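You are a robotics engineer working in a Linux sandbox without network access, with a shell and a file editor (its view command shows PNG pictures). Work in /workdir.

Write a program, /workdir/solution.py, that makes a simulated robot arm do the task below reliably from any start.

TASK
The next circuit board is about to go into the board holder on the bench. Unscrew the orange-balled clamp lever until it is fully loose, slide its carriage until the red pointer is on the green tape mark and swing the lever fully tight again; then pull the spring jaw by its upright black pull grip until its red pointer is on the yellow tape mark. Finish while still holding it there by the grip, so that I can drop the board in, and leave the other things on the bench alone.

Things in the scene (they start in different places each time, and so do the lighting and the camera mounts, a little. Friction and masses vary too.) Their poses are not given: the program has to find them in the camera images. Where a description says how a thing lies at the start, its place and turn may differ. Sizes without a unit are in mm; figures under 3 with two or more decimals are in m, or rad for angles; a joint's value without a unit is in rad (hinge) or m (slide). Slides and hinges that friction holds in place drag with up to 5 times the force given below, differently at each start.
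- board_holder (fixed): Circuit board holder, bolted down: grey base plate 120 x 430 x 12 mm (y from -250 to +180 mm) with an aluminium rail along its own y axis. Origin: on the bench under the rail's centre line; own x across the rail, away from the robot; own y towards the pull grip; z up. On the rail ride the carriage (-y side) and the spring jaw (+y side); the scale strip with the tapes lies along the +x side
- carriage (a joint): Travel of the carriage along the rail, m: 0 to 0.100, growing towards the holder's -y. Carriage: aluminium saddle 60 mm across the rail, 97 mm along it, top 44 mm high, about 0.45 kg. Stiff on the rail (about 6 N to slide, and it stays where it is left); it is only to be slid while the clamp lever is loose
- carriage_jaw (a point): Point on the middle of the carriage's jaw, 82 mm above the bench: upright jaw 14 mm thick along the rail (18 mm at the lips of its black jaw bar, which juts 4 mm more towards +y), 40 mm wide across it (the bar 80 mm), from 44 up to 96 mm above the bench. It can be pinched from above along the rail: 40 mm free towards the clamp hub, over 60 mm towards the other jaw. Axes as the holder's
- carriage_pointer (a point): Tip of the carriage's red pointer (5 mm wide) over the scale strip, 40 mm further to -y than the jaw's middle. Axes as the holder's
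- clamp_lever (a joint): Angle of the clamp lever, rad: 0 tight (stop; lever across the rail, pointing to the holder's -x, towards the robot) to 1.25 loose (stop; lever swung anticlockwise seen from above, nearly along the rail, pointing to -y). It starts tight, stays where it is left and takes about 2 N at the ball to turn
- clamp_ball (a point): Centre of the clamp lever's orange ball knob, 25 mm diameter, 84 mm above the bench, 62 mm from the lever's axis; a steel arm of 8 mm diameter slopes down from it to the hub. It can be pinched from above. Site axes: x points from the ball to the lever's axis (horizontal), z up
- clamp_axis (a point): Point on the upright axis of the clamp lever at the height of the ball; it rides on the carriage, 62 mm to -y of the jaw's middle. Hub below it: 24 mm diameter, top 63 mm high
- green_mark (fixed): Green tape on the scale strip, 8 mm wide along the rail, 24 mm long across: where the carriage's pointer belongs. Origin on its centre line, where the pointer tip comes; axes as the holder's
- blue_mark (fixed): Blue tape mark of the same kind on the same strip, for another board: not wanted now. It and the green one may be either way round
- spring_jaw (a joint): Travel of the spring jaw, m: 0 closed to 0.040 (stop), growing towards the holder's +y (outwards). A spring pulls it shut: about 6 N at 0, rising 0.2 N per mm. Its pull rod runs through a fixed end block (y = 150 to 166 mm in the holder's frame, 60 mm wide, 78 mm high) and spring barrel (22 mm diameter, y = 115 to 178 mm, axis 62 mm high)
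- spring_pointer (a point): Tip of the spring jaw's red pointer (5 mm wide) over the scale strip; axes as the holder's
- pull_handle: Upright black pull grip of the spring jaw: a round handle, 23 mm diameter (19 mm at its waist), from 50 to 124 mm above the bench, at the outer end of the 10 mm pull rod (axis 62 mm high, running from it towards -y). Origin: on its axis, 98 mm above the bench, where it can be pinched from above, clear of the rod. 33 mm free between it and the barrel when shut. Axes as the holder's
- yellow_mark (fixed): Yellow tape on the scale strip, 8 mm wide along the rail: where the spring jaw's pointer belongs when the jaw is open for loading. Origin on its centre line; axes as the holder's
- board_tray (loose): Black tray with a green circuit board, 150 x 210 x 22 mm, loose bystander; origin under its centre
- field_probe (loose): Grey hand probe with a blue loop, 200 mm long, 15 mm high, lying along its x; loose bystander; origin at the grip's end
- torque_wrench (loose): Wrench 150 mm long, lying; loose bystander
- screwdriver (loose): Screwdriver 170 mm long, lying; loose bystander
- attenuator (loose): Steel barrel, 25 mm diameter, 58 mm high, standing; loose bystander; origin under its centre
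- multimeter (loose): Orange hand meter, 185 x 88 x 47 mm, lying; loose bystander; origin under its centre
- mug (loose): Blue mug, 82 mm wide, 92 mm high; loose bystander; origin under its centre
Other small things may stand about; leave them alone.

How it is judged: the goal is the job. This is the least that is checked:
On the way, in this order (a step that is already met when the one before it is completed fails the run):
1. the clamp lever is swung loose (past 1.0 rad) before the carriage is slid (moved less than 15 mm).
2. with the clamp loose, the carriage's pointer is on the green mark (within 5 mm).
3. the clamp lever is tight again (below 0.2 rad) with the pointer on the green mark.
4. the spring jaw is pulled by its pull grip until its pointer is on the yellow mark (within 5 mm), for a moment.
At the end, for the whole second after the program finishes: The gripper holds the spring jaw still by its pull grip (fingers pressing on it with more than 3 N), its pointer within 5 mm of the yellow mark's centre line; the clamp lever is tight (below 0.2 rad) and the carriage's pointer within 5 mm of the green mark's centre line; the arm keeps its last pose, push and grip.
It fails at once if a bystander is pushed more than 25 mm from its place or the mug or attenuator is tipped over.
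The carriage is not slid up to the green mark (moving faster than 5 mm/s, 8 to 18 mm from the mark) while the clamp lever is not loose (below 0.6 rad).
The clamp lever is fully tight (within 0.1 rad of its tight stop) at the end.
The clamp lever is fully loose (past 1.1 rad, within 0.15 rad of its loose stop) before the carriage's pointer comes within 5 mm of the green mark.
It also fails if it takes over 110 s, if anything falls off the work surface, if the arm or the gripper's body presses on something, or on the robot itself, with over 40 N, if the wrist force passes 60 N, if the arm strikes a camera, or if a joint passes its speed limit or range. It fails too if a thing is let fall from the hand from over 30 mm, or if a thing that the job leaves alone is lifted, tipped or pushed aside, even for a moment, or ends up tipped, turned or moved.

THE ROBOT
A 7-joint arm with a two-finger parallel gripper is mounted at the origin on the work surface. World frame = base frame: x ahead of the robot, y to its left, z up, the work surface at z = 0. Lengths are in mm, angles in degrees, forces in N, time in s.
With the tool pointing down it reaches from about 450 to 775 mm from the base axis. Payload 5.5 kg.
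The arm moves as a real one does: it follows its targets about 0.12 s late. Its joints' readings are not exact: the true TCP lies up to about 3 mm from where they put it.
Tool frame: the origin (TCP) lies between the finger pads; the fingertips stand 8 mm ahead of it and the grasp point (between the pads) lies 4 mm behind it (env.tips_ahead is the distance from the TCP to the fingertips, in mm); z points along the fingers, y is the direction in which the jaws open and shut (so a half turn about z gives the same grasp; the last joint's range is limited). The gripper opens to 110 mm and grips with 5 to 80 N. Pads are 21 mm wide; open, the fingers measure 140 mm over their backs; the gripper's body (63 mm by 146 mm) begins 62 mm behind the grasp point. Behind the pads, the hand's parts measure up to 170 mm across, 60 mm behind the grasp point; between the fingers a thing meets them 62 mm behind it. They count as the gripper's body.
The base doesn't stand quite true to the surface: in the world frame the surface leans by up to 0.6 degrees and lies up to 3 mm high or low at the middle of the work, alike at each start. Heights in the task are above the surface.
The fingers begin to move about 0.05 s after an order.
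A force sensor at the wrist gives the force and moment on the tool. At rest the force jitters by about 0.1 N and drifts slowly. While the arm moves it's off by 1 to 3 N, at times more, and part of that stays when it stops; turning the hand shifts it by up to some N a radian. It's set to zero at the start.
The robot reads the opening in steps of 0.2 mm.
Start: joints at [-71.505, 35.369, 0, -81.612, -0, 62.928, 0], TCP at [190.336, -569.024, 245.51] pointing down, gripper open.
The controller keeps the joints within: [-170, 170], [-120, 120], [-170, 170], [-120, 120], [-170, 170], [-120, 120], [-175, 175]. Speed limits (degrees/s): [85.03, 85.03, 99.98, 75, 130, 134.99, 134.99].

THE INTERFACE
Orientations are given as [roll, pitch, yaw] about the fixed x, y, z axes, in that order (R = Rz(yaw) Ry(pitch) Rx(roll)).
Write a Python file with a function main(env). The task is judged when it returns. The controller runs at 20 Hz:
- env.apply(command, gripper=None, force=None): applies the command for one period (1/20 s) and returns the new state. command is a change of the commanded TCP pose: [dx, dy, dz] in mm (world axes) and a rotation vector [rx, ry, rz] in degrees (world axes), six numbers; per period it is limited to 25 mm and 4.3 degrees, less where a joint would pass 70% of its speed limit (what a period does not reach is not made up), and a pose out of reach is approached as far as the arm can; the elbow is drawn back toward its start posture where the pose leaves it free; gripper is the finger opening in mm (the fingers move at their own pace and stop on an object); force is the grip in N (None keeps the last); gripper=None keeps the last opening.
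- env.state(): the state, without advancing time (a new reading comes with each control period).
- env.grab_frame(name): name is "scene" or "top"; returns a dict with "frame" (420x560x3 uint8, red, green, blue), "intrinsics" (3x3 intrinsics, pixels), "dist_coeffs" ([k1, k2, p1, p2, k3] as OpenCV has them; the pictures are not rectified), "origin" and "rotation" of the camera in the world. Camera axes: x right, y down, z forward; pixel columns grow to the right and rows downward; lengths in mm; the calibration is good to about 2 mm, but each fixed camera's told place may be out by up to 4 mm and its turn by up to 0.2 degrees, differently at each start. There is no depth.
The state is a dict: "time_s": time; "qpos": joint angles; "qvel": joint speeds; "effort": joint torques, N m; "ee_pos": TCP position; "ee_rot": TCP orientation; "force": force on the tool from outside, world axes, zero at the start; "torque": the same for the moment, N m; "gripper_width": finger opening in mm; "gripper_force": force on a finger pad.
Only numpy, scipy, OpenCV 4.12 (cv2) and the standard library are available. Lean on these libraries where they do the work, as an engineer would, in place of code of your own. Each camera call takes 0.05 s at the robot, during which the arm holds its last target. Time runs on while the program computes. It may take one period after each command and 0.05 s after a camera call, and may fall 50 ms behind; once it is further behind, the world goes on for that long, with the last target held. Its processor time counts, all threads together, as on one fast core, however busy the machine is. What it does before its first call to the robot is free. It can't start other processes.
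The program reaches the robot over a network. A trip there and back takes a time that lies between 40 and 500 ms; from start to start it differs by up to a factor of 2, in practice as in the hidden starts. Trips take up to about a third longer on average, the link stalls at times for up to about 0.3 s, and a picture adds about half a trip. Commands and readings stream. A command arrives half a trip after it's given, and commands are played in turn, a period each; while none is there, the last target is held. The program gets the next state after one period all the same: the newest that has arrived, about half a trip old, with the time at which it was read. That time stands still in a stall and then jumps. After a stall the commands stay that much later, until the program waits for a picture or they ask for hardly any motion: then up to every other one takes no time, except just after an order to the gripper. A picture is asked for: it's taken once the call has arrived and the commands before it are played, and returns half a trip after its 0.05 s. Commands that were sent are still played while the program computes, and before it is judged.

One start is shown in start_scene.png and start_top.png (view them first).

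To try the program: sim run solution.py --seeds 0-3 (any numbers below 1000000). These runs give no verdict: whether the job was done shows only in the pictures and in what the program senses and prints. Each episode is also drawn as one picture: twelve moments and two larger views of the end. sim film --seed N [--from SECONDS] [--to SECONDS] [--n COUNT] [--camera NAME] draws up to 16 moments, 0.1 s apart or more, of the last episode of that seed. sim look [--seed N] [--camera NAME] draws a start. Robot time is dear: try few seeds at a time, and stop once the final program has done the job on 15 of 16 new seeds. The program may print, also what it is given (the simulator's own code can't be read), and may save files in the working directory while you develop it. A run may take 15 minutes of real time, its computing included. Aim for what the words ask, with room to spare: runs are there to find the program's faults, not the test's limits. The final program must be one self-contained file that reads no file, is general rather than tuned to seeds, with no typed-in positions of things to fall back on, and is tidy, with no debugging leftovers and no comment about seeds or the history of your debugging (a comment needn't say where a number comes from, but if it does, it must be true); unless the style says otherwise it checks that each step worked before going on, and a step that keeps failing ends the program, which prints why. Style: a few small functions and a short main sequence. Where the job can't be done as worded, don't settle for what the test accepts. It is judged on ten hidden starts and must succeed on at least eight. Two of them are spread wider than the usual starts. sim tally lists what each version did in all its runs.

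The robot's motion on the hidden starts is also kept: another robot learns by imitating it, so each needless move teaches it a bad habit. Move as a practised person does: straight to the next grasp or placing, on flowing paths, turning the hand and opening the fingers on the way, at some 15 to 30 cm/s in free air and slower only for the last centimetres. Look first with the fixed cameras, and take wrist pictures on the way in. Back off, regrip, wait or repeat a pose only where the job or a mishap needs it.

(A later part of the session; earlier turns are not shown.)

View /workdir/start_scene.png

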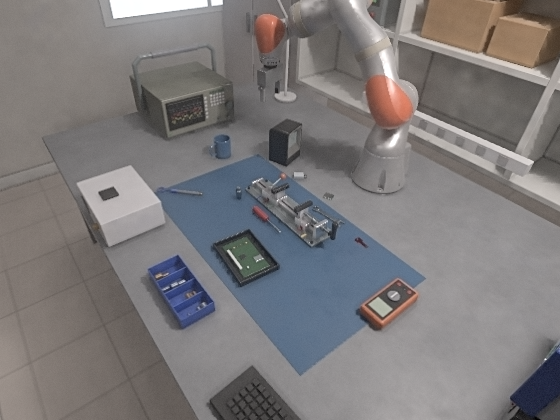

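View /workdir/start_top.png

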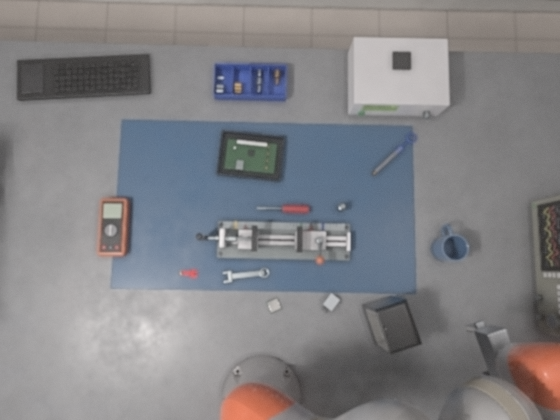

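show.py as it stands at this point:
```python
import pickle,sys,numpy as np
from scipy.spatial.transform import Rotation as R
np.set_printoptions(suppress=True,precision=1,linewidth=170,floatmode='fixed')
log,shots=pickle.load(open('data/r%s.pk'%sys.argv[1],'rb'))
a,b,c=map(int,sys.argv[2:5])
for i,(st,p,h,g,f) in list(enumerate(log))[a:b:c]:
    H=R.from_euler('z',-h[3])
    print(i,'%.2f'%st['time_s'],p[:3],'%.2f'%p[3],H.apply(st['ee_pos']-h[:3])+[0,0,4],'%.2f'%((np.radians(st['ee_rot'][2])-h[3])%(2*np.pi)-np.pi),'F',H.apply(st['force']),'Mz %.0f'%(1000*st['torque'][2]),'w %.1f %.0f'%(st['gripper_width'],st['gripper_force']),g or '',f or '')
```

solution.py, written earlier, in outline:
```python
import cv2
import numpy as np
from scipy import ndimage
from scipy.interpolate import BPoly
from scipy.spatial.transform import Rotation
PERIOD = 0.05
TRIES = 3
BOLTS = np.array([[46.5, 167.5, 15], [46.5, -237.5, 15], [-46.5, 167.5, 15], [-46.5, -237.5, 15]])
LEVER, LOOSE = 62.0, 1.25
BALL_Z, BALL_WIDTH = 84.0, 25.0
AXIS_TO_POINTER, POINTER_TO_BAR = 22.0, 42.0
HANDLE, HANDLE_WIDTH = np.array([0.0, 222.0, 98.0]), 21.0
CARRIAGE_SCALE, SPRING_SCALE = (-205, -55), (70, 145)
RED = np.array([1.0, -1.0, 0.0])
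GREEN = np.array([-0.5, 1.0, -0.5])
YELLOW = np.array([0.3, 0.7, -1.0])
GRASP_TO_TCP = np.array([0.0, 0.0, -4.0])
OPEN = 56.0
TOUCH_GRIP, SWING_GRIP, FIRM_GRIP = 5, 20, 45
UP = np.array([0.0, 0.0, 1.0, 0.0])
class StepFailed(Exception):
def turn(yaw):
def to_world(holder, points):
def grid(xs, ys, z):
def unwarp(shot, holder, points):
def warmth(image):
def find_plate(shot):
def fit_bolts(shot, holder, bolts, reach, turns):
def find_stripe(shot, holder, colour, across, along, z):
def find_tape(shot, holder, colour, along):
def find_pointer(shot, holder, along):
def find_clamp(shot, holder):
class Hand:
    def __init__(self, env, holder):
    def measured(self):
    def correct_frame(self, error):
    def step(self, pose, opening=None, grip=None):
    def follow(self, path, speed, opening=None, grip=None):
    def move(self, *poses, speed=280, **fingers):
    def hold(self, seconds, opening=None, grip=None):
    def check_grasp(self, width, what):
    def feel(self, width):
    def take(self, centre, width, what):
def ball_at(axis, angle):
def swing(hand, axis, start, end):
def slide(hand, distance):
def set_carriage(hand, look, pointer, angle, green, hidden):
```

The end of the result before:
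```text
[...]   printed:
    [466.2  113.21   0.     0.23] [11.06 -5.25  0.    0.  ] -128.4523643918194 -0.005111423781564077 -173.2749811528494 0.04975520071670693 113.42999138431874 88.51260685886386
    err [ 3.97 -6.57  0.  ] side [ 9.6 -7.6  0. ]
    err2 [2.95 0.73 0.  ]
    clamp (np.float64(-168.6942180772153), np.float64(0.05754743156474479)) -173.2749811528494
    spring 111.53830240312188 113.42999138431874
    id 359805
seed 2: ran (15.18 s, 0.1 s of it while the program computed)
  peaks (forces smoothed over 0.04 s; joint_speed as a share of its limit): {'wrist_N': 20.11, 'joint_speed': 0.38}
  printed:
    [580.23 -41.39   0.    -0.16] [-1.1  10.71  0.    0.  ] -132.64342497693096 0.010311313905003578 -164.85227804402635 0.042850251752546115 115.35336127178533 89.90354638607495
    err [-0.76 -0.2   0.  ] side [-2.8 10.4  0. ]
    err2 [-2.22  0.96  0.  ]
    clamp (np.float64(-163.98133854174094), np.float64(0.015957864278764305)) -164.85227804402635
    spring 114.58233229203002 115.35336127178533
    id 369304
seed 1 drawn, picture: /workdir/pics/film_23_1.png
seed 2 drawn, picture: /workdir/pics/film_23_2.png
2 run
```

```bash
cd /workdir; python3 show.py 359805 50 92 1; python3 show.py 359805 92 180 2;python3 show.py 359805 205 320 2; echo;  python3 show.py 369304 52 165 2
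```

```text
50 3.17 [ -62.4 -154.2  128.8] -0.00 [ -70.7 -165.2  177.9] -0.04 F [3.1 4.5 0.6] Mz -58 w 55.9 0  
51 3.22 [ -62.2 -153.8  119.9] -0.00 [ -67.7 -161.4  168.4] -0.03 F [ 3.4  5.0 -0.4] Mz -58 w 55.9 0  
52 3.27 [ -62.0 -153.7  112.0] -0.00 [ -65.0 -157.9  155.1] -0.01 F [ 3.2  4.6 -1.1] Mz -72 w 55.9 0  
53 3.33 [ -62.0 -153.6  105.0] -0.00 [ -63.6 -156.0  144.1] -0.01 F [ 2.0  4.6 -1.1] Mz -59 w 55.9 0  
54 3.37 [ -61.9 -153.6   99.1] -0.00 [ -62.9 -155.1  135.6] -0.00 F [ 1.2  3.9 -1.2] Mz -68 w 55.9 0  
55 3.42 [ -61.9 -153.6   94.1] -0.00 [ -62.4 -154.4  126.1] -0.00 F [ 2.8  3.8 -0.0] Mz -69 w 55.9 0  
56 3.48 [ -61.9 -153.6   90.1] -0.00 [ -62.2 -153.9  116.3] -0.00 F [ 2.2  3.6 -1.0] Mz -59 w 55.9 0  
57 3.52 [ -61.9 -153.6   87.2] -0.00 [ -62.0 -153.7  110.1] -0.00 F [ 0.4  3.8 -0.6] Mz -59 w 55.9 0  
58 3.58 [ -61.9 -153.6   85.2] -0.00 [ -62.0 -153.6  102.5] -0.00 F [ 1.5  3.4 -1.4] Mz -82 w 55.9 0  
59 3.62 [ -61.9 -153.6   84.0] 0.00 [ -62.0 -153.6   97.1] -0.00 F [ 1.8  3.3 -1.6] Mz -53 w 55.9 0 53.5 5
60 3.67 [ -61.9 -153.6   84.0] 0.00 [ -62.0 -153.5   93.3] -0.00 F [ 1.3  3.8 -1.4] Mz -55 w 55.9 0 51.0 5
61 3.72 [ -61.9 -153.6   84.0] 0.00 [ -62.0 -153.5   89.8] -0.00 F [ 1.6  3.5 -0.8] Mz -70 w 55.9 0 48.5 5
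62 3.77 [ -61.9 -153.6   84.0] 0.00 [ -62.0 -153.5   86.8] 0.00 F [ 1.8  3.8 -0.9] Mz -65 w 55.9 0 46.0 5
63 3.83 [ -61.9 -153.6   84.0] 0.00 [ -62.0 -153.5   85.2] 0.00 F [ 1.6  3.5 -1.2] Mz -82 w 54.7 0 43.5 5
64 3.88 [ -61.9 -153.6   84.0] 0.00 [ -62.0 -153.5   84.5] 0.00 F [ 1.6  3.9 -0.5] Mz -65 w 52.8 0 41.0 5
65 3.92 [ -61.9 -153.6   84.0] 0.00 [ -62.0 -153.5   84.2] 0.00 F [ 1.5  3.8 -0.2] Mz -57 w 50.6 0 38.5 5
66 3.98 [ -61.9 -153.6   84.0] 0.00 [ -62.0 -153.5   84.1] 0.00 F [1.5 3.6 0.1] Mz -65 w 47.9 0 36.0 5
67 4.02 [ -61.9 -153.6   84.0] 0.00 [ -61.9 -153.5   84.0] 0.00 F [1.5 3.6 0.0] Mz -71 w 45.7 0 33.5 5
68 4.08 [ -61.9 -153.6   84.0] 0.00 [ -61.9 -153.5   84.0] 0.00 F [ 1.6  3.5 -0.1] Mz -57 w 42.8 0 31.0 5
69 4.12 [ -61.9 -153.6   84.0] 0.00 [ -61.9 -153.5   84.0] 0.00 F [1.4 3.5 0.0] Mz -64 w 40.4 0 28.5 5
70 4.17 [ -61.9 -153.6   84.0] 0.00 [ -61.9 -153.6   84.0] 0.00 F [1.6 3.5 0.0] Mz -62 w 38.0 0 26.0 5
71 4.22 [ -61.9 -153.6   84.0] 0.00 [ -61.9 -153.6   84.0] 0.00 F [ 1.6  3.6 -0.1] Mz -65 w 35.3 0 23.5 5
72 4.28 [ -61.9 -153.6   84.0] 0.00 [ -61.9 -153.6   84.0] 0.00 F [ 1.5  3.6 -0.0] Mz -59 w 32.9 0 21.0 5
73 4.33 [ -61.9 -153.6   84.0] 0.00 [ -61.9 -153.6   84.0] -0.00 F [1.5 3.6 0.0] Mz -67 w 30.5 0 18.5 5
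74 4.38 [ -61.9 -153.6   84.0] 0.00 [ -61.9 -153.6   84.0] -0.00 F [1.7 3.5 0.0] Mz -62 w 27.8 0 16.0 5
75 4.42 [ -61.9 -153.6   84.0] 0.00 [ -61.9 -153.8   84.0] -0.00 F [ 1.0 -6.9  0.0] Mz -91 w 26.4 5 15.0 5
76 4.47 [ -61.9 -153.6   84.0] 0.00 [ -61.9 -154.0   84.0] -0.00 F [ 1.2 -6.5 -0.9] Mz -86 w 25.9 5 15.0 5
77 4.53 [ -61.9 -153.6   84.0] 0.00 [ -61.9 -154.1   84.1] -0.00 F [ 1.5 -6.5 -0.9] Mz -84 w 25.9 5 15.0 5
78 4.58 [ -63.0 -149.3   84.0] 0.00 [ -63.0 -149.8   84.1] -0.00 F [ 1.5 -6.6 -0.9] Mz -90 w 25.9 5  
79 4.62 [ -63.0 -149.5   84.0] 0.00 [ -63.0 -149.8   84.1] -0.00 F [ 1.3 -6.6 -1.0] Mz -84 w 25.7 5  
80 4.67 [ -63.0 -149.7   84.0] 0.00 [ -63.0 -149.8   84.0] -0.00 F [ 1.1 -6.7 -1.1] Mz -75 w 25.7 5  20
81 4.72 [ -63.0 -150.9   84.0] 0.02 [ -63.0 -149.8   84.1] -0.00 F [ 1.2 -6.4 -1.0] Mz -90 w 25.7 5  
82 4.77 [ -62.9 -153.3   84.0] 0.06 [ -63.0 -149.9   84.1] -0.00 F [ 1.3 -6.1 -1.0] Mz -84 w 25.7 5  
83 4.83 [ -62.7 -156.2   84.0] 0.10 [ -63.0 -150.0   84.0] -0.00 F [ 1.7 -2.8 -1.0] Mz -101 w 24.0 20  
84 4.87 [ -62.3 -159.1   84.0] 0.15 [ -63.0 -150.2   84.0] 0.00 F [ 1.6  0.2 -0.7] Mz -161 w 24.0 20  
85 4.92 [ -61.8 -162.0   84.0] 0.20 [ -63.0 -150.9   84.0] 0.02 F [0.6 7.1 0.6] Mz -366 w 24.0 20  
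86 4.97 [ -61.2 -164.8   84.0] 0.24 [ -63.0 -152.6   84.0] 0.05 F [-0.4  5.7  2.5] Mz -402 w 24.0 20  
87 5.03 [ -60.4 -167.7   84.0] 0.29 [ -62.8 -155.1   84.0] 0.09 F [-1.1  5.2  3.1] Mz -432 w 24.0 20  
88 5.08 [ -59.5 -170.4   84.0] 0.34 [ -62.6 -157.8   84.0] 0.13 F [-1.9  5.6  3.9] Mz -425 w 24.0 20  
89 5.12 [ -58.5 -173.2   84.0] 0.38 [ -62.2 -160.1   84.0] 0.17 F [-2.1  4.8  4.9] Mz -437 w 24.0 20  
90 5.17 [ -57.3 -175.8   84.0] 0.43 [ -61.6 -163.5   84.0] 0.22 F [-3.1  4.1  5.9] Mz -436 w 24.0 20  
91 5.22 [ -56.1 -178.5   84.0] 0.47 [ -60.9 -166.3   84.0] 0.27 F [-3.1  4.7  6.6] Mz -465 w 24.0 20  
92 5.27 [ -54.7 -181.0   84.0] 0.52 [ -60.3 -168.7   84.0] 0.31 F [-3.6  3.8  6.2] Mz -461 w 24.0 20  
94 5.38 [ -51.5 -185.9   84.0] 0.61 [ -58.2 -174.7   84.0] 0.41 F [-5.6  2.1  7.6] Mz -514 w 24.0 20  
96 5.47 [ -48.0 -190.6   84.0] 0.71 [ -55.7 -180.0   84.0] 0.50 F [-6.5  0.8  9.7] Mz -528 w 24.0 20  
98 5.57 [ -44.0 -194.8   84.0] 0.80 [ -53.0 -184.6   84.0] 0.58 F [-5.9  0.7 11.6] Mz -491 w 24.0 20  
100 5.67 [ -39.6 -198.7   84.0] 0.89 [ -49.6 -189.4   84.1] 0.68 F [-8.4 -0.5 11.8] Mz -446 w 24.0 20  
102 5.78 [ -34.9 -202.1   84.0] 0.98 [ -45.4 -194.3   84.1] 0.78 F [-9.2  0.2 11.9] Mz -379 w 24.0 20  
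104 5.88 [ -29.9 -205.1   84.0] 1.08 [ -41.2 -198.3   84.1] 0.87 F [-10.3  -3.4  14.0] Mz -396 w 24.0 20  
106 5.97 [ -24.7 -207.7   84.0] 1.17 [ -37.0 -201.7   84.1] 0.95 F [-11.9  -4.2  14.0] Mz -350 w 24.0 20  
108 6.08 [ -20.7 -209.2   84.0] 1.24 [ -31.7 -205.3   84.2] 1.05 F [-10.9  -7.5  15.7] Mz -343 w 24.0 20  
110 6.17 [ -19.9 -210.4   84.0] 1.25 [ -26.9 -207.7   84.2] 1.14 F [-9.9 -7.1 14.7] Mz -321 w 24.0 20  
112 6.28 [ -19.9 -216.3   84.0] 1.25 [ -22.3 -209.6   84.2] 1.21 F [-8.5 -6.4 15.3] Mz -294 w 23.7 45  
114 6.37 [ -19.9 -223.9   84.0] 1.25 [ -20.6 -210.8   84.2] 1.24 F [-5.8  6.6 10.6] Mz -191 w 23.7 45  
116 6.47 [ -19.9 -231.6   84.0] 1.25 [ -19.9 -214.5   84.1] 1.25 F [-3.1 18.7 11.3] Mz -76 w 23.7 45  
118 6.58 [ -19.9 -239.3   84.0] 1.25 [ -19.8 -221.5   84.1] 1.25 F [-4.3 18.6 13.0] Mz -65 w 23.7 45  
120 6.67 [ -19.9 -247.0   84.0] 1.25 [ -19.8 -228.5   84.1] 1.25 F [-4.3 17.8 13.8] Mz -83 w 23.7 45  
122 6.77 [ -19.9 -252.9   84.0] 1.25 [ -19.8 -236.2   84.1] 1.25 F [-4.1 17.8 14.4] Mz -58 w 23.7 45  
124 6.87 [ -19.9 -255.1   84.0] 1.25 [ -19.8 -243.8   84.2] 1.25 F [-3.6 18.1 14.7] Mz -50 w 23.7 45  20
126 6.97 [ -23.3 -253.8   84.0] 1.19 [ -19.8 -250.5   84.2] 1.25 F [-4.3 17.4 15.6] Mz -42 w 23.7 45  
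128 7.08 [ -28.6 -251.4   84.0] 1.10 [ -19.9 -253.5   84.2] 1.25 F [ 0.8 16.5 13.8] Mz -4 w 24.0 20  
130 7.17 [ -33.6 -248.5   84.0] 1.01 [ -21.7 -253.2   84.2] 1.21 F [ 5.7 17.7  8.8] Mz 273 w 24.0 20  
132 7.28 [ -38.4 -245.2   84.0] 0.91 [ -26.7 -251.1   84.2] 1.12 F [ 6.1 16.0  8.3] Mz 310 w 24.0 20  
134 7.37 [ -42.9 -241.4   84.0] 0.82 [ -31.3 -248.7   84.2] 1.04 F [ 6.2 15.1  7.8] Mz 287 w 24.0 20  
136 7.47 [ -47.0 -237.3   84.0] 0.73 [ -36.1 -245.5   84.2] 0.95 F [ 7.6 14.6  7.1] Mz 356 w 24.0 20  
138 7.58 [ -50.6 -232.8   84.0] 0.64 [ -41.1 -241.7   84.2] 0.85 F [ 7.3 13.7  4.8] Mz 352 w 24.0 20  
140 7.67 [ -53.9 -227.9   84.0] 0.54 [ -44.9 -238.1   84.2] 0.76 F [ 7.3 11.1  3.6] Mz 369 w 24.0 20  
142 7.78 [ -56.7 -222.8   84.0] 0.45 [ -49.1 -233.4   84.1] 0.66 F [ 7.4 10.2  3.3] Mz 373 w 24.0 20  
144 7.87 [ -59.0 -217.4   84.0] 0.36 [ -52.2 -229.1   84.1] 0.57 F [6.5 9.2 2.0] Mz 377 w 24.0 20  
146 7.97 [ -60.8 -211.9   84.0] 0.27 [ -55.3 -224.1   84.1] 0.48 F [6.3 6.9 2.2] Mz 354 w 24.0 20  
148 8.07 [ -62.1 -206.2   84.0] 0.17 [ -58.0 -218.5   84.1] 0.38 F [3.8 7.4 2.3] Mz 428 w 24.0 20  
150 8.17 [ -62.8 -200.4   84.0] 0.08 [ -59.9 -213.5   84.1] 0.30 F [3.0 4.9 2.2] Mz 414 w 24.0 20  
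152 8.27 [ -63.0 -196.2   84.0] 0.01 [ -61.5 -207.9   84.0] 0.20 F [0.7 5.3 2.6] Mz 474 w 24.0 20  
154 8.38 [ -63.0 -195.3   84.0] 0.00 [ -62.6 -201.7   84.0] 0.11 F [0.8 4.3 3.6] Mz 423 w 24.0 20  
156 8.47 [ -63.0 -195.3   84.0] 0.00 [ -63.0 -197.5   84.0] 0.04 F [-0.8  4.9  2.4] Mz 424 w 24.0 20 56.0 
158 8.57 [ -63.0 -195.3   84.0] 0.00 [ -63.1 -195.5   84.0] 0.01 F [-0.3  4.8  2.5] Mz 445 w 24.0 20  
160 8.67 [ -63.0 -195.3   88.3] 0.00 [ -63.1 -195.2   84.0] 0.00 F [1.2 3.7 0.1] Mz -61 w 27.1 0  
162 8.78 [ -63.0 -195.1   98.2] 0.00 [ -63.1 -195.3   84.3] 0.00 F [ 1.6  3.4 -1.1] Mz -69 w 51.5 0  
164 8.88 [ -62.7 -193.2  113.8] 0.01 [ -63.1 -195.2   87.8] 0.00 F [ 1.4  3.2 -1.2] Mz -72 w 55.4 0  
166 8.97 [ -61.2 -183.3  132.5] 0.05 [ -63.1 -195.0   96.5] 0.00 F [ 1.0  3.0 -1.8] Mz -79 w 55.9 0  
168 9.07 [ -57.8 -161.1  146.4] 0.13 [ -62.8 -193.4  109.3] 0.01 F [ 1.3  2.3 -1.3] Mz -62 w 55.9 0  
170 9.18 [ -53.9 -135.1  154.3] 0.23 [ -61.3 -184.5  128.1] 0.04 F [1.4 1.2 0.5] Mz -81 w 55.9 0  
172 9.28 [ -49.9 -108.5  159.2] 0.33 [ -58.1 -165.5  142.7] 0.11 F [1.4 3.0 1.7] Mz -75 w 55.9 0  
174 9.38 [-45.9 -81.6 162.6] 0.43 [ -54.3 -140.8  152.0] 0.20 F [0.2 2.7 0.6] Mz -82 w 55.9 0  
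176 9.47 [-41.8 -54.7 165.1] 0.53 [ -50.4 -114.6  157.9] 0.30 F [0.5 4.1 0.1] Mz -67 w 55.9 0  
178 9.57 [-37.7 -27.7 166.8] 0.63 [-46.4 -87.9 161.7] 0.40 F [1.4 5.7 1.5] Mz -63 w 55.9 0  
205 10.92 [ -0.0 222.0  99.1] 1.57 [ -0.2 220.9 116.8] 1.57 F [-1.5  6.1 -0.2] Mz -45 w 55.9 0  
207 11.03 [  0.0 222.0  98.0] 1.57 [ -0.1 221.8 106.4] 1.57 F [-2.3  5.3 -0.7] Mz -66 w 55.9 0 51.0 5
209 11.12 [  0.0 222.0  98.0] 1.57 [ -0.1 221.9 100.9] 1.57 F [-1.8  5.1 -0.6] Mz -51 w 55.9 0 46.0 5
211 11.22 [  0.0 222.0  98.0] 1.57 [ -0.1 222.0  98.4] 1.57 F [-2.1  5.1 -0.3] Mz -61 w 52.8 0 41.0 5
213 11.32 [  0.0 222.0  98.0] 1.57 [ -0.0 222.0  98.1] 1.57 F [-1.8  5.0 -0.0] Mz -56 w 47.9 0 36.0 5
215 11.42 [  0.0 222.0  98.0] 1.57 [ -0.0 222.0  98.0] 1.57 F [-2.0  5.1  0.1] Mz -57 w 43.3 0 31.0 5
217 11.53 [  0.0 222.0  98.0] 1.57 [ -0.0 222.0  98.0] 1.57 F [-2.0  5.2  0.0] Mz -46 w 38.0 0 26.0 5
219 11.62 [  0.0 222.0  98.0] 1.57 [ -0.0 222.0  98.0] 1.57 F [-2.0  5.0 -0.1] Mz -58 w 32.9 0 21.0 5
221 11.72 [  0.0 222.0  98.0] 1.57 [ -0.0 222.0  98.0] 1.57 F [-2.0  5.0  0.2] Mz -66 w 27.8 0 16.0 5
223 11.82 [  0.0 222.0  98.0] 1.57 [  0.4 222.1  98.1] 1.57 F [8.5 4.4 1.3] Mz -61 w 23.5 5 11.0 5
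225 11.93 [  0.0 222.0  98.0] 1.57 [  0.7 222.0  98.2] 1.57 F [6.9 4.4 0.6] Mz -73 w 22.5 5 11.0 5
227 12.02 [ -2.9 221.3  98.0] 1.57 [ -2.2 221.3  98.2] 1.57 F [6.9 4.4 0.6] Mz -78 w 22.5 5  
229 12.12 [ -2.2 221.3  98.0] 1.57 [ -2.2 221.3  98.2] 1.57 F [6.9 4.3 0.5] Mz -57 w 22.5 5  45
231 12.52 [ -2.2 222.1  98.0] 1.57 [ -1.9 221.3  98.2] 1.57 F [0.6 4.8 3.6] Mz -88 w 21.5 45  
233 12.62 [ -2.2 227.8  98.0] 1.57 [ -1.9 221.4  98.2] 1.57 F [0.4 5.2 3.9] Mz -82 w 21.5 45  
235 12.72 [ -2.2 235.4  98.0] 1.57 [ -1.9 221.9  98.1] 1.57 F [ 0.6 -3.1  4.4] Mz -80 w 21.5 45  
237 12.82 [ -2.2 242.5  98.0] 1.57 [ -1.9 226.2  98.1] 1.57 F [ 1.1 -3.7  4.0] Mz -65 w 21.5 45  
239 12.93 [ -2.2 246.3  98.0] 1.57 [ -1.9 233.7  98.1] 1.57 F [ 1.6 -4.7  4.3] Mz -73 w 21.5 45  
241 13.03 [ -2.2 246.9  98.0] 1.57 [ -1.9 240.4  98.1] 1.57 F [ 0.9 -4.7  3.8] Mz -81 w 21.5 45  
243 13.12 [ -2.2 246.9  98.0] 1.57 [ -1.9 244.4  98.0] 1.57 F [ 1.8 -5.0  3.6] Mz -83 w 21.5 45  
245 13.51 [ -2.2 246.9  98.0] 1.57 [ -1.9 246.1  98.0] 1.57 F [ 1.5 -5.9  3.6] Mz -63 w 21.5 45  
247 13.62 [ -2.2 246.9  98.0] 1.57 [ -1.9 246.2  98.0] 1.57 F [ 1.3 -5.4  3.4] Mz -57 w 21.5 45  
249 13.72 [ -2.2 246.9  98.0] 1.57 [ -1.9 246.1  98.0] 1.57 F [ 1.3 -6.2  3.4] Mz -72 w 21.5 45  
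251 13.81 [ -2.2 246.9  98.0] 1.57 [ -1.9 246.1  98.0] 1.57 F [ 1.6 -6.2  3.2] Mz -58 w 21.5 45  
253 13.91 [ -2.2 246.9  98.0] 1.57 [ -1.9 246.1  98.0] 1.57 F [ 1.8 -6.3  3.4] Mz -68 w 21.5 45  
255 14.02 [ -2.2 246.9  98.0] 1.57 [ -1.9 246.1  98.0] 1.57 F [ 1.7 -6.2  3.1] Mz -63 w 21.5 45  
257 14.12 [ -2.2 246.9  98.0] 1.57 [ -1.9 246.1  98.0] 1.57 F [ 1.7 -6.3  3.2] Mz -69 w 21.5 45  
259 14.22 [ -2.2 246.9  98.0] 1.57 [ -1.9 246.1  98.0] 1.57 F [ 1.8 -6.3  2.9] Mz -76 w 21.5 45  
261 14.32 [ -2.2 246.9  98.0] 1.57 [ -1.9 246.1  98.0] 1.57 F [ 1.5 -6.3  3.1] Mz -62 w 21.5 45  
263 14.42 [ -2.2 246.9  98.0] 1.57 [ -1.9 246.1  98.0] 1.57 F [ 1.6 -6.2  2.9] Mz -51 w 21.5 45  

52 3.21 [ -61.9 -157.7   85.2] -0.00 [ -62.0 -157.8   99.7] -0.00 F [-0.3  0.3 -1.1] Mz 1 w 55.9 0  
54 3.31 [ -61.9 -157.7   84.0] 0.00 [ -62.0 -157.7   90.8] -0.00 F [ 0.2  0.3 -0.7] Mz 12 w 55.9 0 51.0 5
56 3.41 [ -61.9 -157.7   84.0] 0.00 [ -62.0 -157.7   85.8] 0.00 F [-0.2  1.2 -0.8] Mz 13 w 55.7 0 46.0 5
58 3.51 [ -61.9 -157.7   84.0] 0.00 [ -62.0 -157.7   84.3] 0.00 F [0.0 0.9 0.1] Mz 8 w 51.5 0 41.0 5
60 3.61 [ -61.9 -157.7   84.0] 0.00 [ -61.9 -157.7   84.0] 0.00 F [-0.3  0.7  0.3] Mz 1 w 46.7 0 36.0 5
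62 3.71 [ -61.9 -157.7   84.0] 0.00 [ -61.9 -157.7   84.0] -0.00 F [-0.3  1.0  0.3] Mz -4 w 41.6 0 31.0 5
64 3.81 [ -61.9 -157.7   84.0] 0.00 [ -61.9 -157.7   84.0] -0.00 F [-0.1  0.9  0.0] Mz -7 w 36.8 0 26.0 5
66 3.91 [ -61.9 -157.7   84.0] 0.00 [ -61.9 -157.7   84.0] -0.00 F [-0.0  0.6  0.0] Mz -2 w 31.7 0 21.0 5
68 4.01 [ -61.9 -157.7   84.0] 0.00 [ -61.9 -157.7   84.0] 0.00 F [0.2 0.8 0.3] Mz 4 w 26.6 0 16.0 5
70 4.11 [ -61.9 -157.7   84.0] 0.00 [ -61.9 -158.0   84.0] -0.00 F [-0.1 -2.2  0.1] Mz 19 w 24.4 5 15.0 5
72 4.21 [ -62.0 -154.4   84.0] 0.00 [ -62.0 -154.7   84.0] -0.00 F [-0.1 -2.7  0.1] Mz 11 w 24.4 5  
74 4.31 [ -62.0 -155.6   84.0] 0.02 [ -62.0 -154.7   84.0] -0.00 F [-0.1 -2.8 -0.1] Mz 12 w 24.4 5  
76 4.41 [ -61.7 -160.8   84.0] 0.10 [ -62.0 -154.7   84.0] 0.00 F [-0.2 -1.6  0.0] Mz -43 w 24.0 20  
78 4.51 [ -60.8 -166.5   84.0] 0.20 [ -62.0 -156.3   84.0] 0.03 F [-2.3  2.3  1.6] Mz -218 w 24.0 20  
80 4.61 [ -59.4 -172.1   84.0] 0.29 [ -61.7 -161.0   84.0] 0.11 F [-2.1  1.2  2.8] Mz -182 w 24.0 20  
82 4.71 [ -57.5 -177.5   84.0] 0.38 [ -60.8 -166.5   84.0] 0.20 F [-3.0  1.6  4.1] Mz -144 w 24.0 20  
84 4.81 [ -55.2 -182.7   84.0] 0.47 [ -59.5 -172.1   84.0] 0.29 F [-3.4  3.2  3.8] Mz -123 w 24.0 20  
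86 4.91 [ -52.3 -187.7   84.0] 0.57 [ -57.6 -177.5   84.0] 0.38 F [-4.5  1.8  4.8] Mz -82 w 24.0 20  
88 5.01 [ -49.0 -192.4   84.0] 0.66 [ -55.2 -182.7   84.0] 0.48 F [-4.9  1.5  5.1] Mz -72 w 24.0 20  
90 5.11 [ -45.3 -196.8   84.0] 0.75 [ -52.4 -187.7   84.0] 0.57 F [-5.0  1.1  5.9] Mz -48 w 24.0 20  
92 5.21 [ -41.2 -200.8   84.0] 0.84 [ -49.1 -192.4   84.1] 0.66 F [-5.8  1.2  6.9] Mz -31 w 24.0 20  
94 5.31 [ -36.7 -204.4   84.0] 0.94 [ -45.4 -196.8   84.1] 0.75 F [-6.5  2.2  7.3] Mz -0 w 24.0 20  
96 5.41 [ -31.9 -207.6   84.0] 1.03 [ -41.2 -200.8   84.1] 0.85 F [-7.3  2.5  8.9] Mz 21 w 24.0 20  
98 5.51 [ -26.9 -210.3   84.0] 1.12 [ -36.8 -204.4   84.1] 0.94 F [-7.9  1.4  9.7] Mz 51 w 24.0 20  
100 5.61 [ -21.9 -212.4   84.0] 1.21 [ -32.0 -207.6   84.1] 1.03 F [-7.2  2.0 10.7] Mz 61 w 24.0 20  
102 5.70 [ -19.5 -213.3   84.0] 1.25 [ -27.3 -210.1   84.2] 1.12 F [-6.5  1.8 11.0] Mz 84 w 24.0 20  45
104 5.81 [ -19.5 -216.2   84.0] 1.25 [ -22.4 -212.2   84.2] 1.20 F [-7.0  2.6 11.5] Mz 185 w 23.7 45  
106 5.91 [ -19.5 -223.3   84.0] 1.25 [ -20.2 -213.2   84.2] 1.24 F [-5.7 10.6 10.5] Mz 235 w 23.7 45  
108 6.01 [ -19.5 -230.8   84.0] 1.25 [ -19.9 -216.4   84.1] 1.25 F [-10.3  12.3  13.4] Mz -17 w 23.7 45  
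110 6.11 [ -19.5 -238.2   84.0] 1.25 [ -19.9 -222.9   84.1] 1.25 F [-10.7  11.8  13.9] Mz -58 w 23.7 45  
112 6.21 [ -19.5 -243.7   84.0] 1.25 [ -19.9 -230.2   84.1] 1.25 F [-10.9  11.7  14.3] Mz -60 w 23.7 45  
114 6.31 [ -19.5 -245.7   84.0] 1.25 [ -19.9 -237.4   84.1] 1.25 F [-10.8  11.2  14.6] Mz -45 w 23.7 45  20
116 6.41 [ -22.9 -244.5   84.0] 1.19 [ -19.9 -242.5   84.1] 1.25 F [-9.5 10.1 12.5] Mz -86 w 24.0 20  
118 6.51 [ -28.1 -242.1   84.0] 1.10 [ -20.2 -244.4   84.2] 1.24 F [-0.8 10.0 10.1] Mz 179 w 24.0 20  
120 6.61 [ -33.1 -239.3   84.0] 1.01 [ -23.1 -243.4   84.2] 1.18 F [0.7 9.6 6.5] Mz 324 w 24.0 20  
122 6.71 [ -37.8 -236.0   84.0] 0.92 [ -27.9 -241.3   84.2] 1.10 F [1.8 9.2 5.6] Mz 314 w 24.0 20  
124 6.81 [ -42.2 -232.3   84.0] 0.82 [ -32.8 -238.5   84.1] 1.01 F [2.4 8.2 6.1] Mz 314 w 24.0 20  
126 6.91 [ -46.2 -228.2   84.0] 0.73 [ -37.5 -235.3   84.1] 0.91 F [0.8 6.7 5.2] Mz 316 w 24.0 20  
128 7.01 [ -49.8 -223.7   84.0] 0.64 [ -41.9 -231.7   84.1] 0.82 F [1.9 5.7 3.6] Mz 305 w 24.0 20  
130 7.10 [ -53.0 -219.0   84.0] 0.54 [ -45.6 -228.0   84.1] 0.74 F [1.3 5.1 3.3] Mz 297 w 24.0 20  
132 7.21 [ -55.8 -213.9   84.0] 0.45 [ -49.6 -223.3   84.1] 0.64 F [1.4 4.1 2.5] Mz 300 w 24.0 20  
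134 7.31 [ -58.0 -208.6   84.0] 0.36 [ -52.8 -218.6   84.0] 0.54 F [0.9 3.1 2.0] Mz 279 w 24.0 20  
136 7.41 [ -59.8 -203.2   84.0] 0.27 [ -55.6 -213.6   84.0] 0.45 F [0.3 1.9 1.1] Mz 279 w 24.0 20  
138 7.51 [ -61.1 -197.6   84.0] 0.17 [ -57.9 -208.4   84.0] 0.36 F [0.8 1.9 0.4] Mz 285 w 24.0 20  
140 7.61 [ -61.8 -191.9   84.0] 0.08 [ -59.7 -203.0   84.0] 0.27 F [0.0 1.2 1.7] Mz 271 w 24.0 20  
142 7.71 [ -62.0 -187.7   84.0] 0.01 [ -61.0 -197.4   84.0] 0.17 F [-1.2  0.8 -0.0] Mz 267 w 24.0 20  
144 7.80 [ -62.0 -186.9   84.0] 0.00 [ -61.7 -192.3   84.0] 0.09 F [-2.0  0.9  0.8] Mz 220 w 24.0 20  
146 7.91 [ -62.0 -186.9   84.0] 0.00 [ -62.0 -188.2   84.0] 0.02 F [-1.3  0.6  0.2] Mz 167 w 24.0 20 56.0 
148 8.00 [ -62.0 -186.9   84.0] 0.00 [ -62.0 -187.1   84.0] 0.01 F [-0.2  0.6 -0.1] Mz 195 w 24.0 20  
150 8.11 [ -62.0 -186.8   88.3] 0.00 [ -62.0 -186.9   84.0] 0.00 F [-0.0  1.0  0.2] Mz 11 w 35.6 0  
152 8.21 [ -62.0 -186.7   98.4] 0.00 [ -62.1 -186.8   84.8] 0.00 F [-0.4  0.8 -1.2] Mz 1 w 53.5 0  
154 8.31 [ -61.7 -184.7  114.3] 0.01 [ -62.1 -186.8   89.5] 0.00 F [-0.4  1.3 -1.9] Mz 2 w 55.7 0  
156 8.41 [ -60.1 -174.4  133.2] 0.05 [ -62.0 -186.3   99.8] 0.00 F [ 0.2  0.5 -1.4] Mz 6 w 55.9 0  
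158 8.51 [ -56.7 -151.8  147.1] 0.13 [ -61.5 -183.4  115.4] 0.01 F [-0.6 -1.7 -1.0] Mz -3 w 55.9 0  
160 8.60 [ -52.7 -125.6  154.8] 0.24 [ -59.8 -173.2  131.5] 0.05 F [ 0.1 -1.9  0.2] Mz -13 w 55.9 0  
162 8.71 [-48.6 -98.7 159.7] 0.34 [ -56.1 -150.4  146.1] 0.14 F [ 0.4 -0.1 -0.0] Mz -3 w 55.9 0  
164 8.81 [-44.5 -71.6 163.1] 0.44 [ -52.2 -124.8  154.3] 0.24 F [-0.3  0.0  0.9] Mz -10 w 55.9 0
```

```bash
cd /workdir; cat > tb.py <<'E'
import pickle,glob,time,sys
from solution import *
np.set_printoptions(suppress=True,precision=1,linewidth=170)
def bar(shot,holder,near,half=9):
    ys=np.arange(near-30,near+30,.25)
    light=unwarp(shot,holder,grid(np.arange(-25,26,2.),ys,96)).mean(-1)
    prof=np.median(np.log(light.clip(1)),0)
    d=np.gradient(prof);n=half*4
    sc=np.minimum(d[2*n:],1)-d[:-2*n]
    sc=ndimage.gaussian_filter1d(sc,4)
    return ys[n:-n][sc.argmax()]
def pose(top): return fit_bolts(top, find_plate(top), BOLTS, 10, np.radians(np.arange(-2, 2.1, 0.2)))
if __name__=='__main__':
  A=[]
  for f in sorted(glob.glob('data/[gh]*.pkl')):
    top=pickle.load(open(f,'rb'))['top'][0];h=pose(top);p,a=find_clamp(top,h)
    b=bar(top,h,p+42);ball=p-22-62*np.sin(a);A.append([b-p,b-ball,bar(top,h,57)])
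  print(np.array(A).T,np.mean(A,0),np.std(A,0))
  p1,p2,fr=pickle.load(open('data/e1.pk','rb'));print([bar(t,p1,-87-11*min(i,4)) for i,(t,s) in enumerate(fr)])
  I=[]
  for f in glob.glob('data/r*.pk'):
    log,shots=pickle.load(open(f,'rb'));T=[s for _,n,s in shots if n=='top'];h=pose(T[0])
    print(f,[np.array([find_clamp(t,h)[0],bar(t,h,find_clamp(t,h)[0]+42),bar(t,h,70)]) for t in T])
    I+=[unwarp(t,h,grid(np.arange(75,-85,-.5),np.arange(260,-260,-.5),14))[:,:,::-1] for t in (T[0],T[-1])]
  cv2.imwrite('a.png',np.vstack(I).clip(0,255).astype(np.uint8))
E
python3 tb.py
```

View /workdir/a.png

```text
[[41.8 41.2 40.2 42.  41.2 43.2 43.  42.2 41.8 40.5 44.  45.  43.2 43.5 44.8 44.2 39.  40.8 42.5 38.2]
 [63.4 63.9 62.8 64.7 64.3 65.5 65.4 63.5 64.2 63.  65.9 66.8 64.9 64.7 66.4 65.7 61.  63.2 64.3 61.8]
 [56.8 56.  58.  58.2 57.5 58.2 59.2 57.8 56.8 57.  59.2 61.5 57.  58.8 57.8 59.  57.8 56.8 58.  56. ]] [42.1 64.3 57.9] [1.8 1.5 1.3]
[np.float64(-84.5), np.float64(-92.75), np.float64(-102.25), np.float64(-113.75), np.float64(-125.75), np.float64(-124.5)]
data/r369304.pk [array([-132.6,  -91.4,   56. ]), array([-164., -121.,   59.]), array([-164. , -121.5,   82.8])]
data/r359805.pk [array([-128.5,  -86.7,   56.8]), array([-168.7, -127.2,   57.2]), array([-168.5, -127.2,   81.8])]
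```

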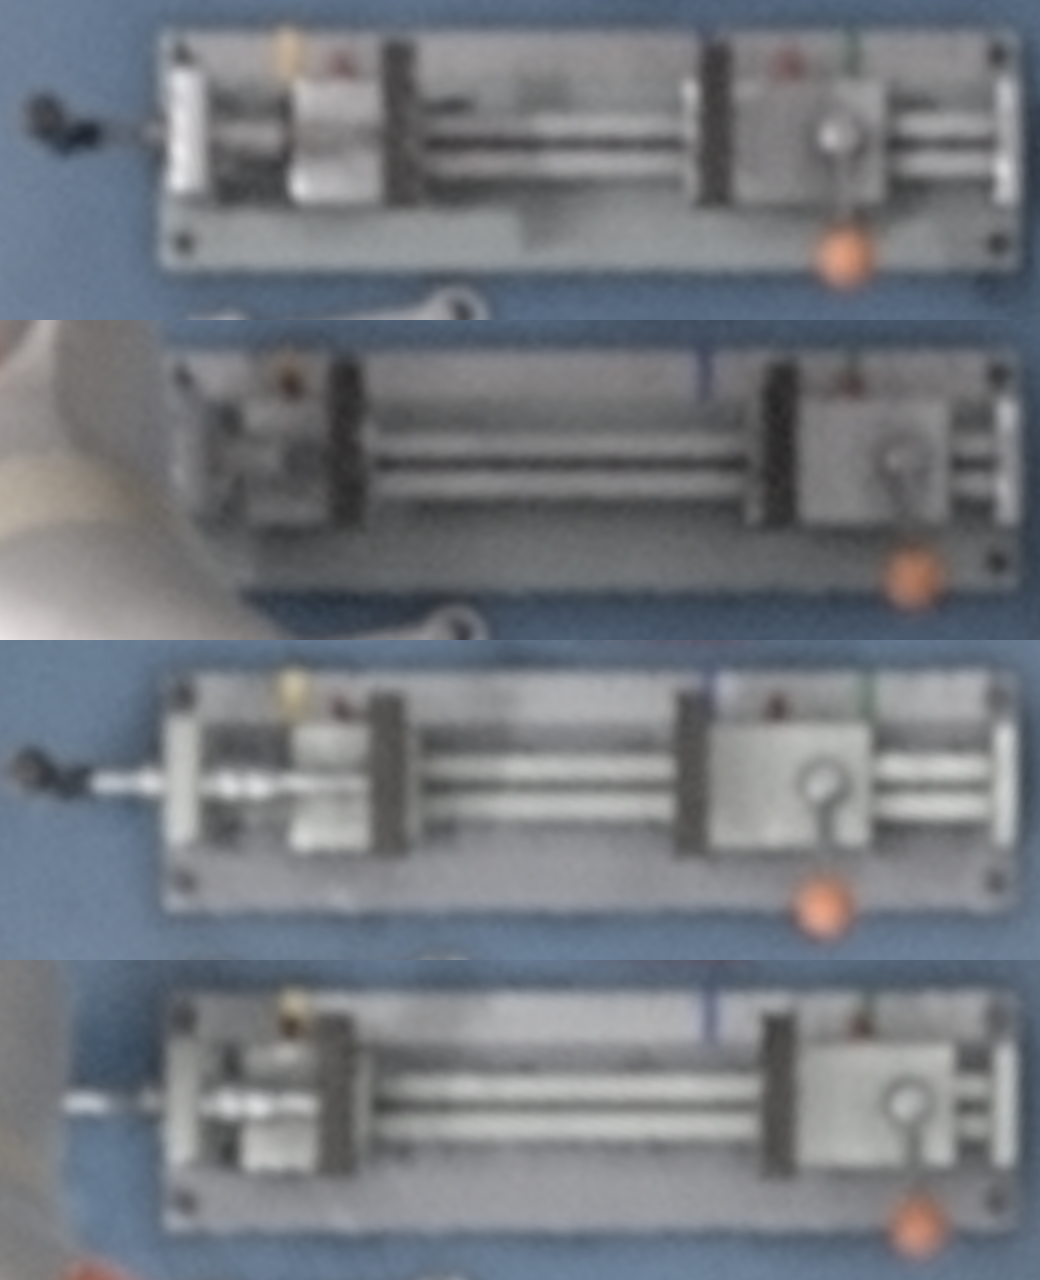

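```bash
cd /workdir; cat > tg.py <<'E'
from tb import *
BLUE=np.array([-.5,-.5,1])
for f in sorted(glob.glob('data/[gh]*.pkl')):
    d=pickle.load(open(f,'rb'));top=d['top'][0];h=pose(top);p,a=find_clamp(top,h);sc=d['scene'][0];side=fit_bolts(sc,h,BOLTS[:2],24,[0.])
    F=lambda *a:np.array(find_stripe(*a,13))*[1,100]-[p,0]
    print(F(top,h,GREEN,(40,57),(p-65,p-12)),F(top,h,BLUE,(40,57),(p-65,p-12)),'|',F(top,h,GREEN,(40,57),(p+15,p+65)),F(top,h,GREEN,(50,60),(p+15,p+65)),F(sc,side,np.array([-.2,1,-.8]),(42,58),(p+15,p+65)))
E
python3 tg.py
```

```text
[-44.7   3.8] [-22.2   0.4] | [60.6  1.1] [17.2  1.1] [59.9  2.8]
[-32.2   3.3] [-62.2   0.2] | [58.8  0.6] [18.8  0.7] [62.   2.4]
[-31.1   2.8] [-61.6   0.3] | [61.   0.8] [60.8  0.8] [61.6  3.5]
[-40.9   4.6] [-59.5   0.5] | [59.9  0.6] [59.   0.7] [60.7  4.8]
[-32.9   2.9] [-31.1   0.3] | [24.8  0.5] [62.9  0.6] [18.6  2.8]
[-30.    2.9] [-56.8   0.7] | [30.7  0.9] [23.6  0.6] [60.4  2.2]
[-61.4   0.6] [-35.1   5. ] | [28.4  2.3] [28.1  2.2] [25.2  1.5]
[-61.5   0.7] [-35.1   7.7] | [41.7  1.6] [41.6  2.3] [43.5  0.6]
[-61.    1.1] [-35.2   7.9] | [42.3  3.6] [42.7  4. ] [44.3  1.2]
[-51.8   1.5] [-30.1  12.8] | [35.3  1.3] [34.7  2.1] [31.2  1.5]
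[-38.9   2.3] [-37.7   0.5] | [60.1  3.7] [60.   2.2] [58.1  0.9]
[-25.8   2.5] [-24.2   0.3] | [18.2  0.4] [17.7  0.6] [61.3  1.6]
[-60.4   0.6] [-39.6   8. ] | [40.2  1.4] [40.1  2.1] [40.1  1.1]
[-59.2   0.7] [-35.5   8.6] | [33.4  1. ] [35.2  1.5] [25.7  0.4]
[-61.4   0.8] [-34.2   7. ] | [38.3  1.2] [37.6  1.4] [35.2  1.3]
[-58.5   0.9] [-31.8   9.5] | [36.3  0.7] [37.1  1.4] [33.9  1.1]
[-61.2   1.3] [-30.    8.8] | [39.9  0.9] [40.2  1.7] [39.   1.7]
[-27.2   3. ] [-27.4   0.4] | [18.6  0.6] [18.1  0.6] [61.4  2.7]
[-18.7   0.4] [-47.4   7.4] | [33.3  0.9] [32.7  1.2] [33.2  1.3]
[-62.9   1.9] [-43.9  15. ] | [34.   0.7] [34.1  1.7] [31.7  1.5]
```

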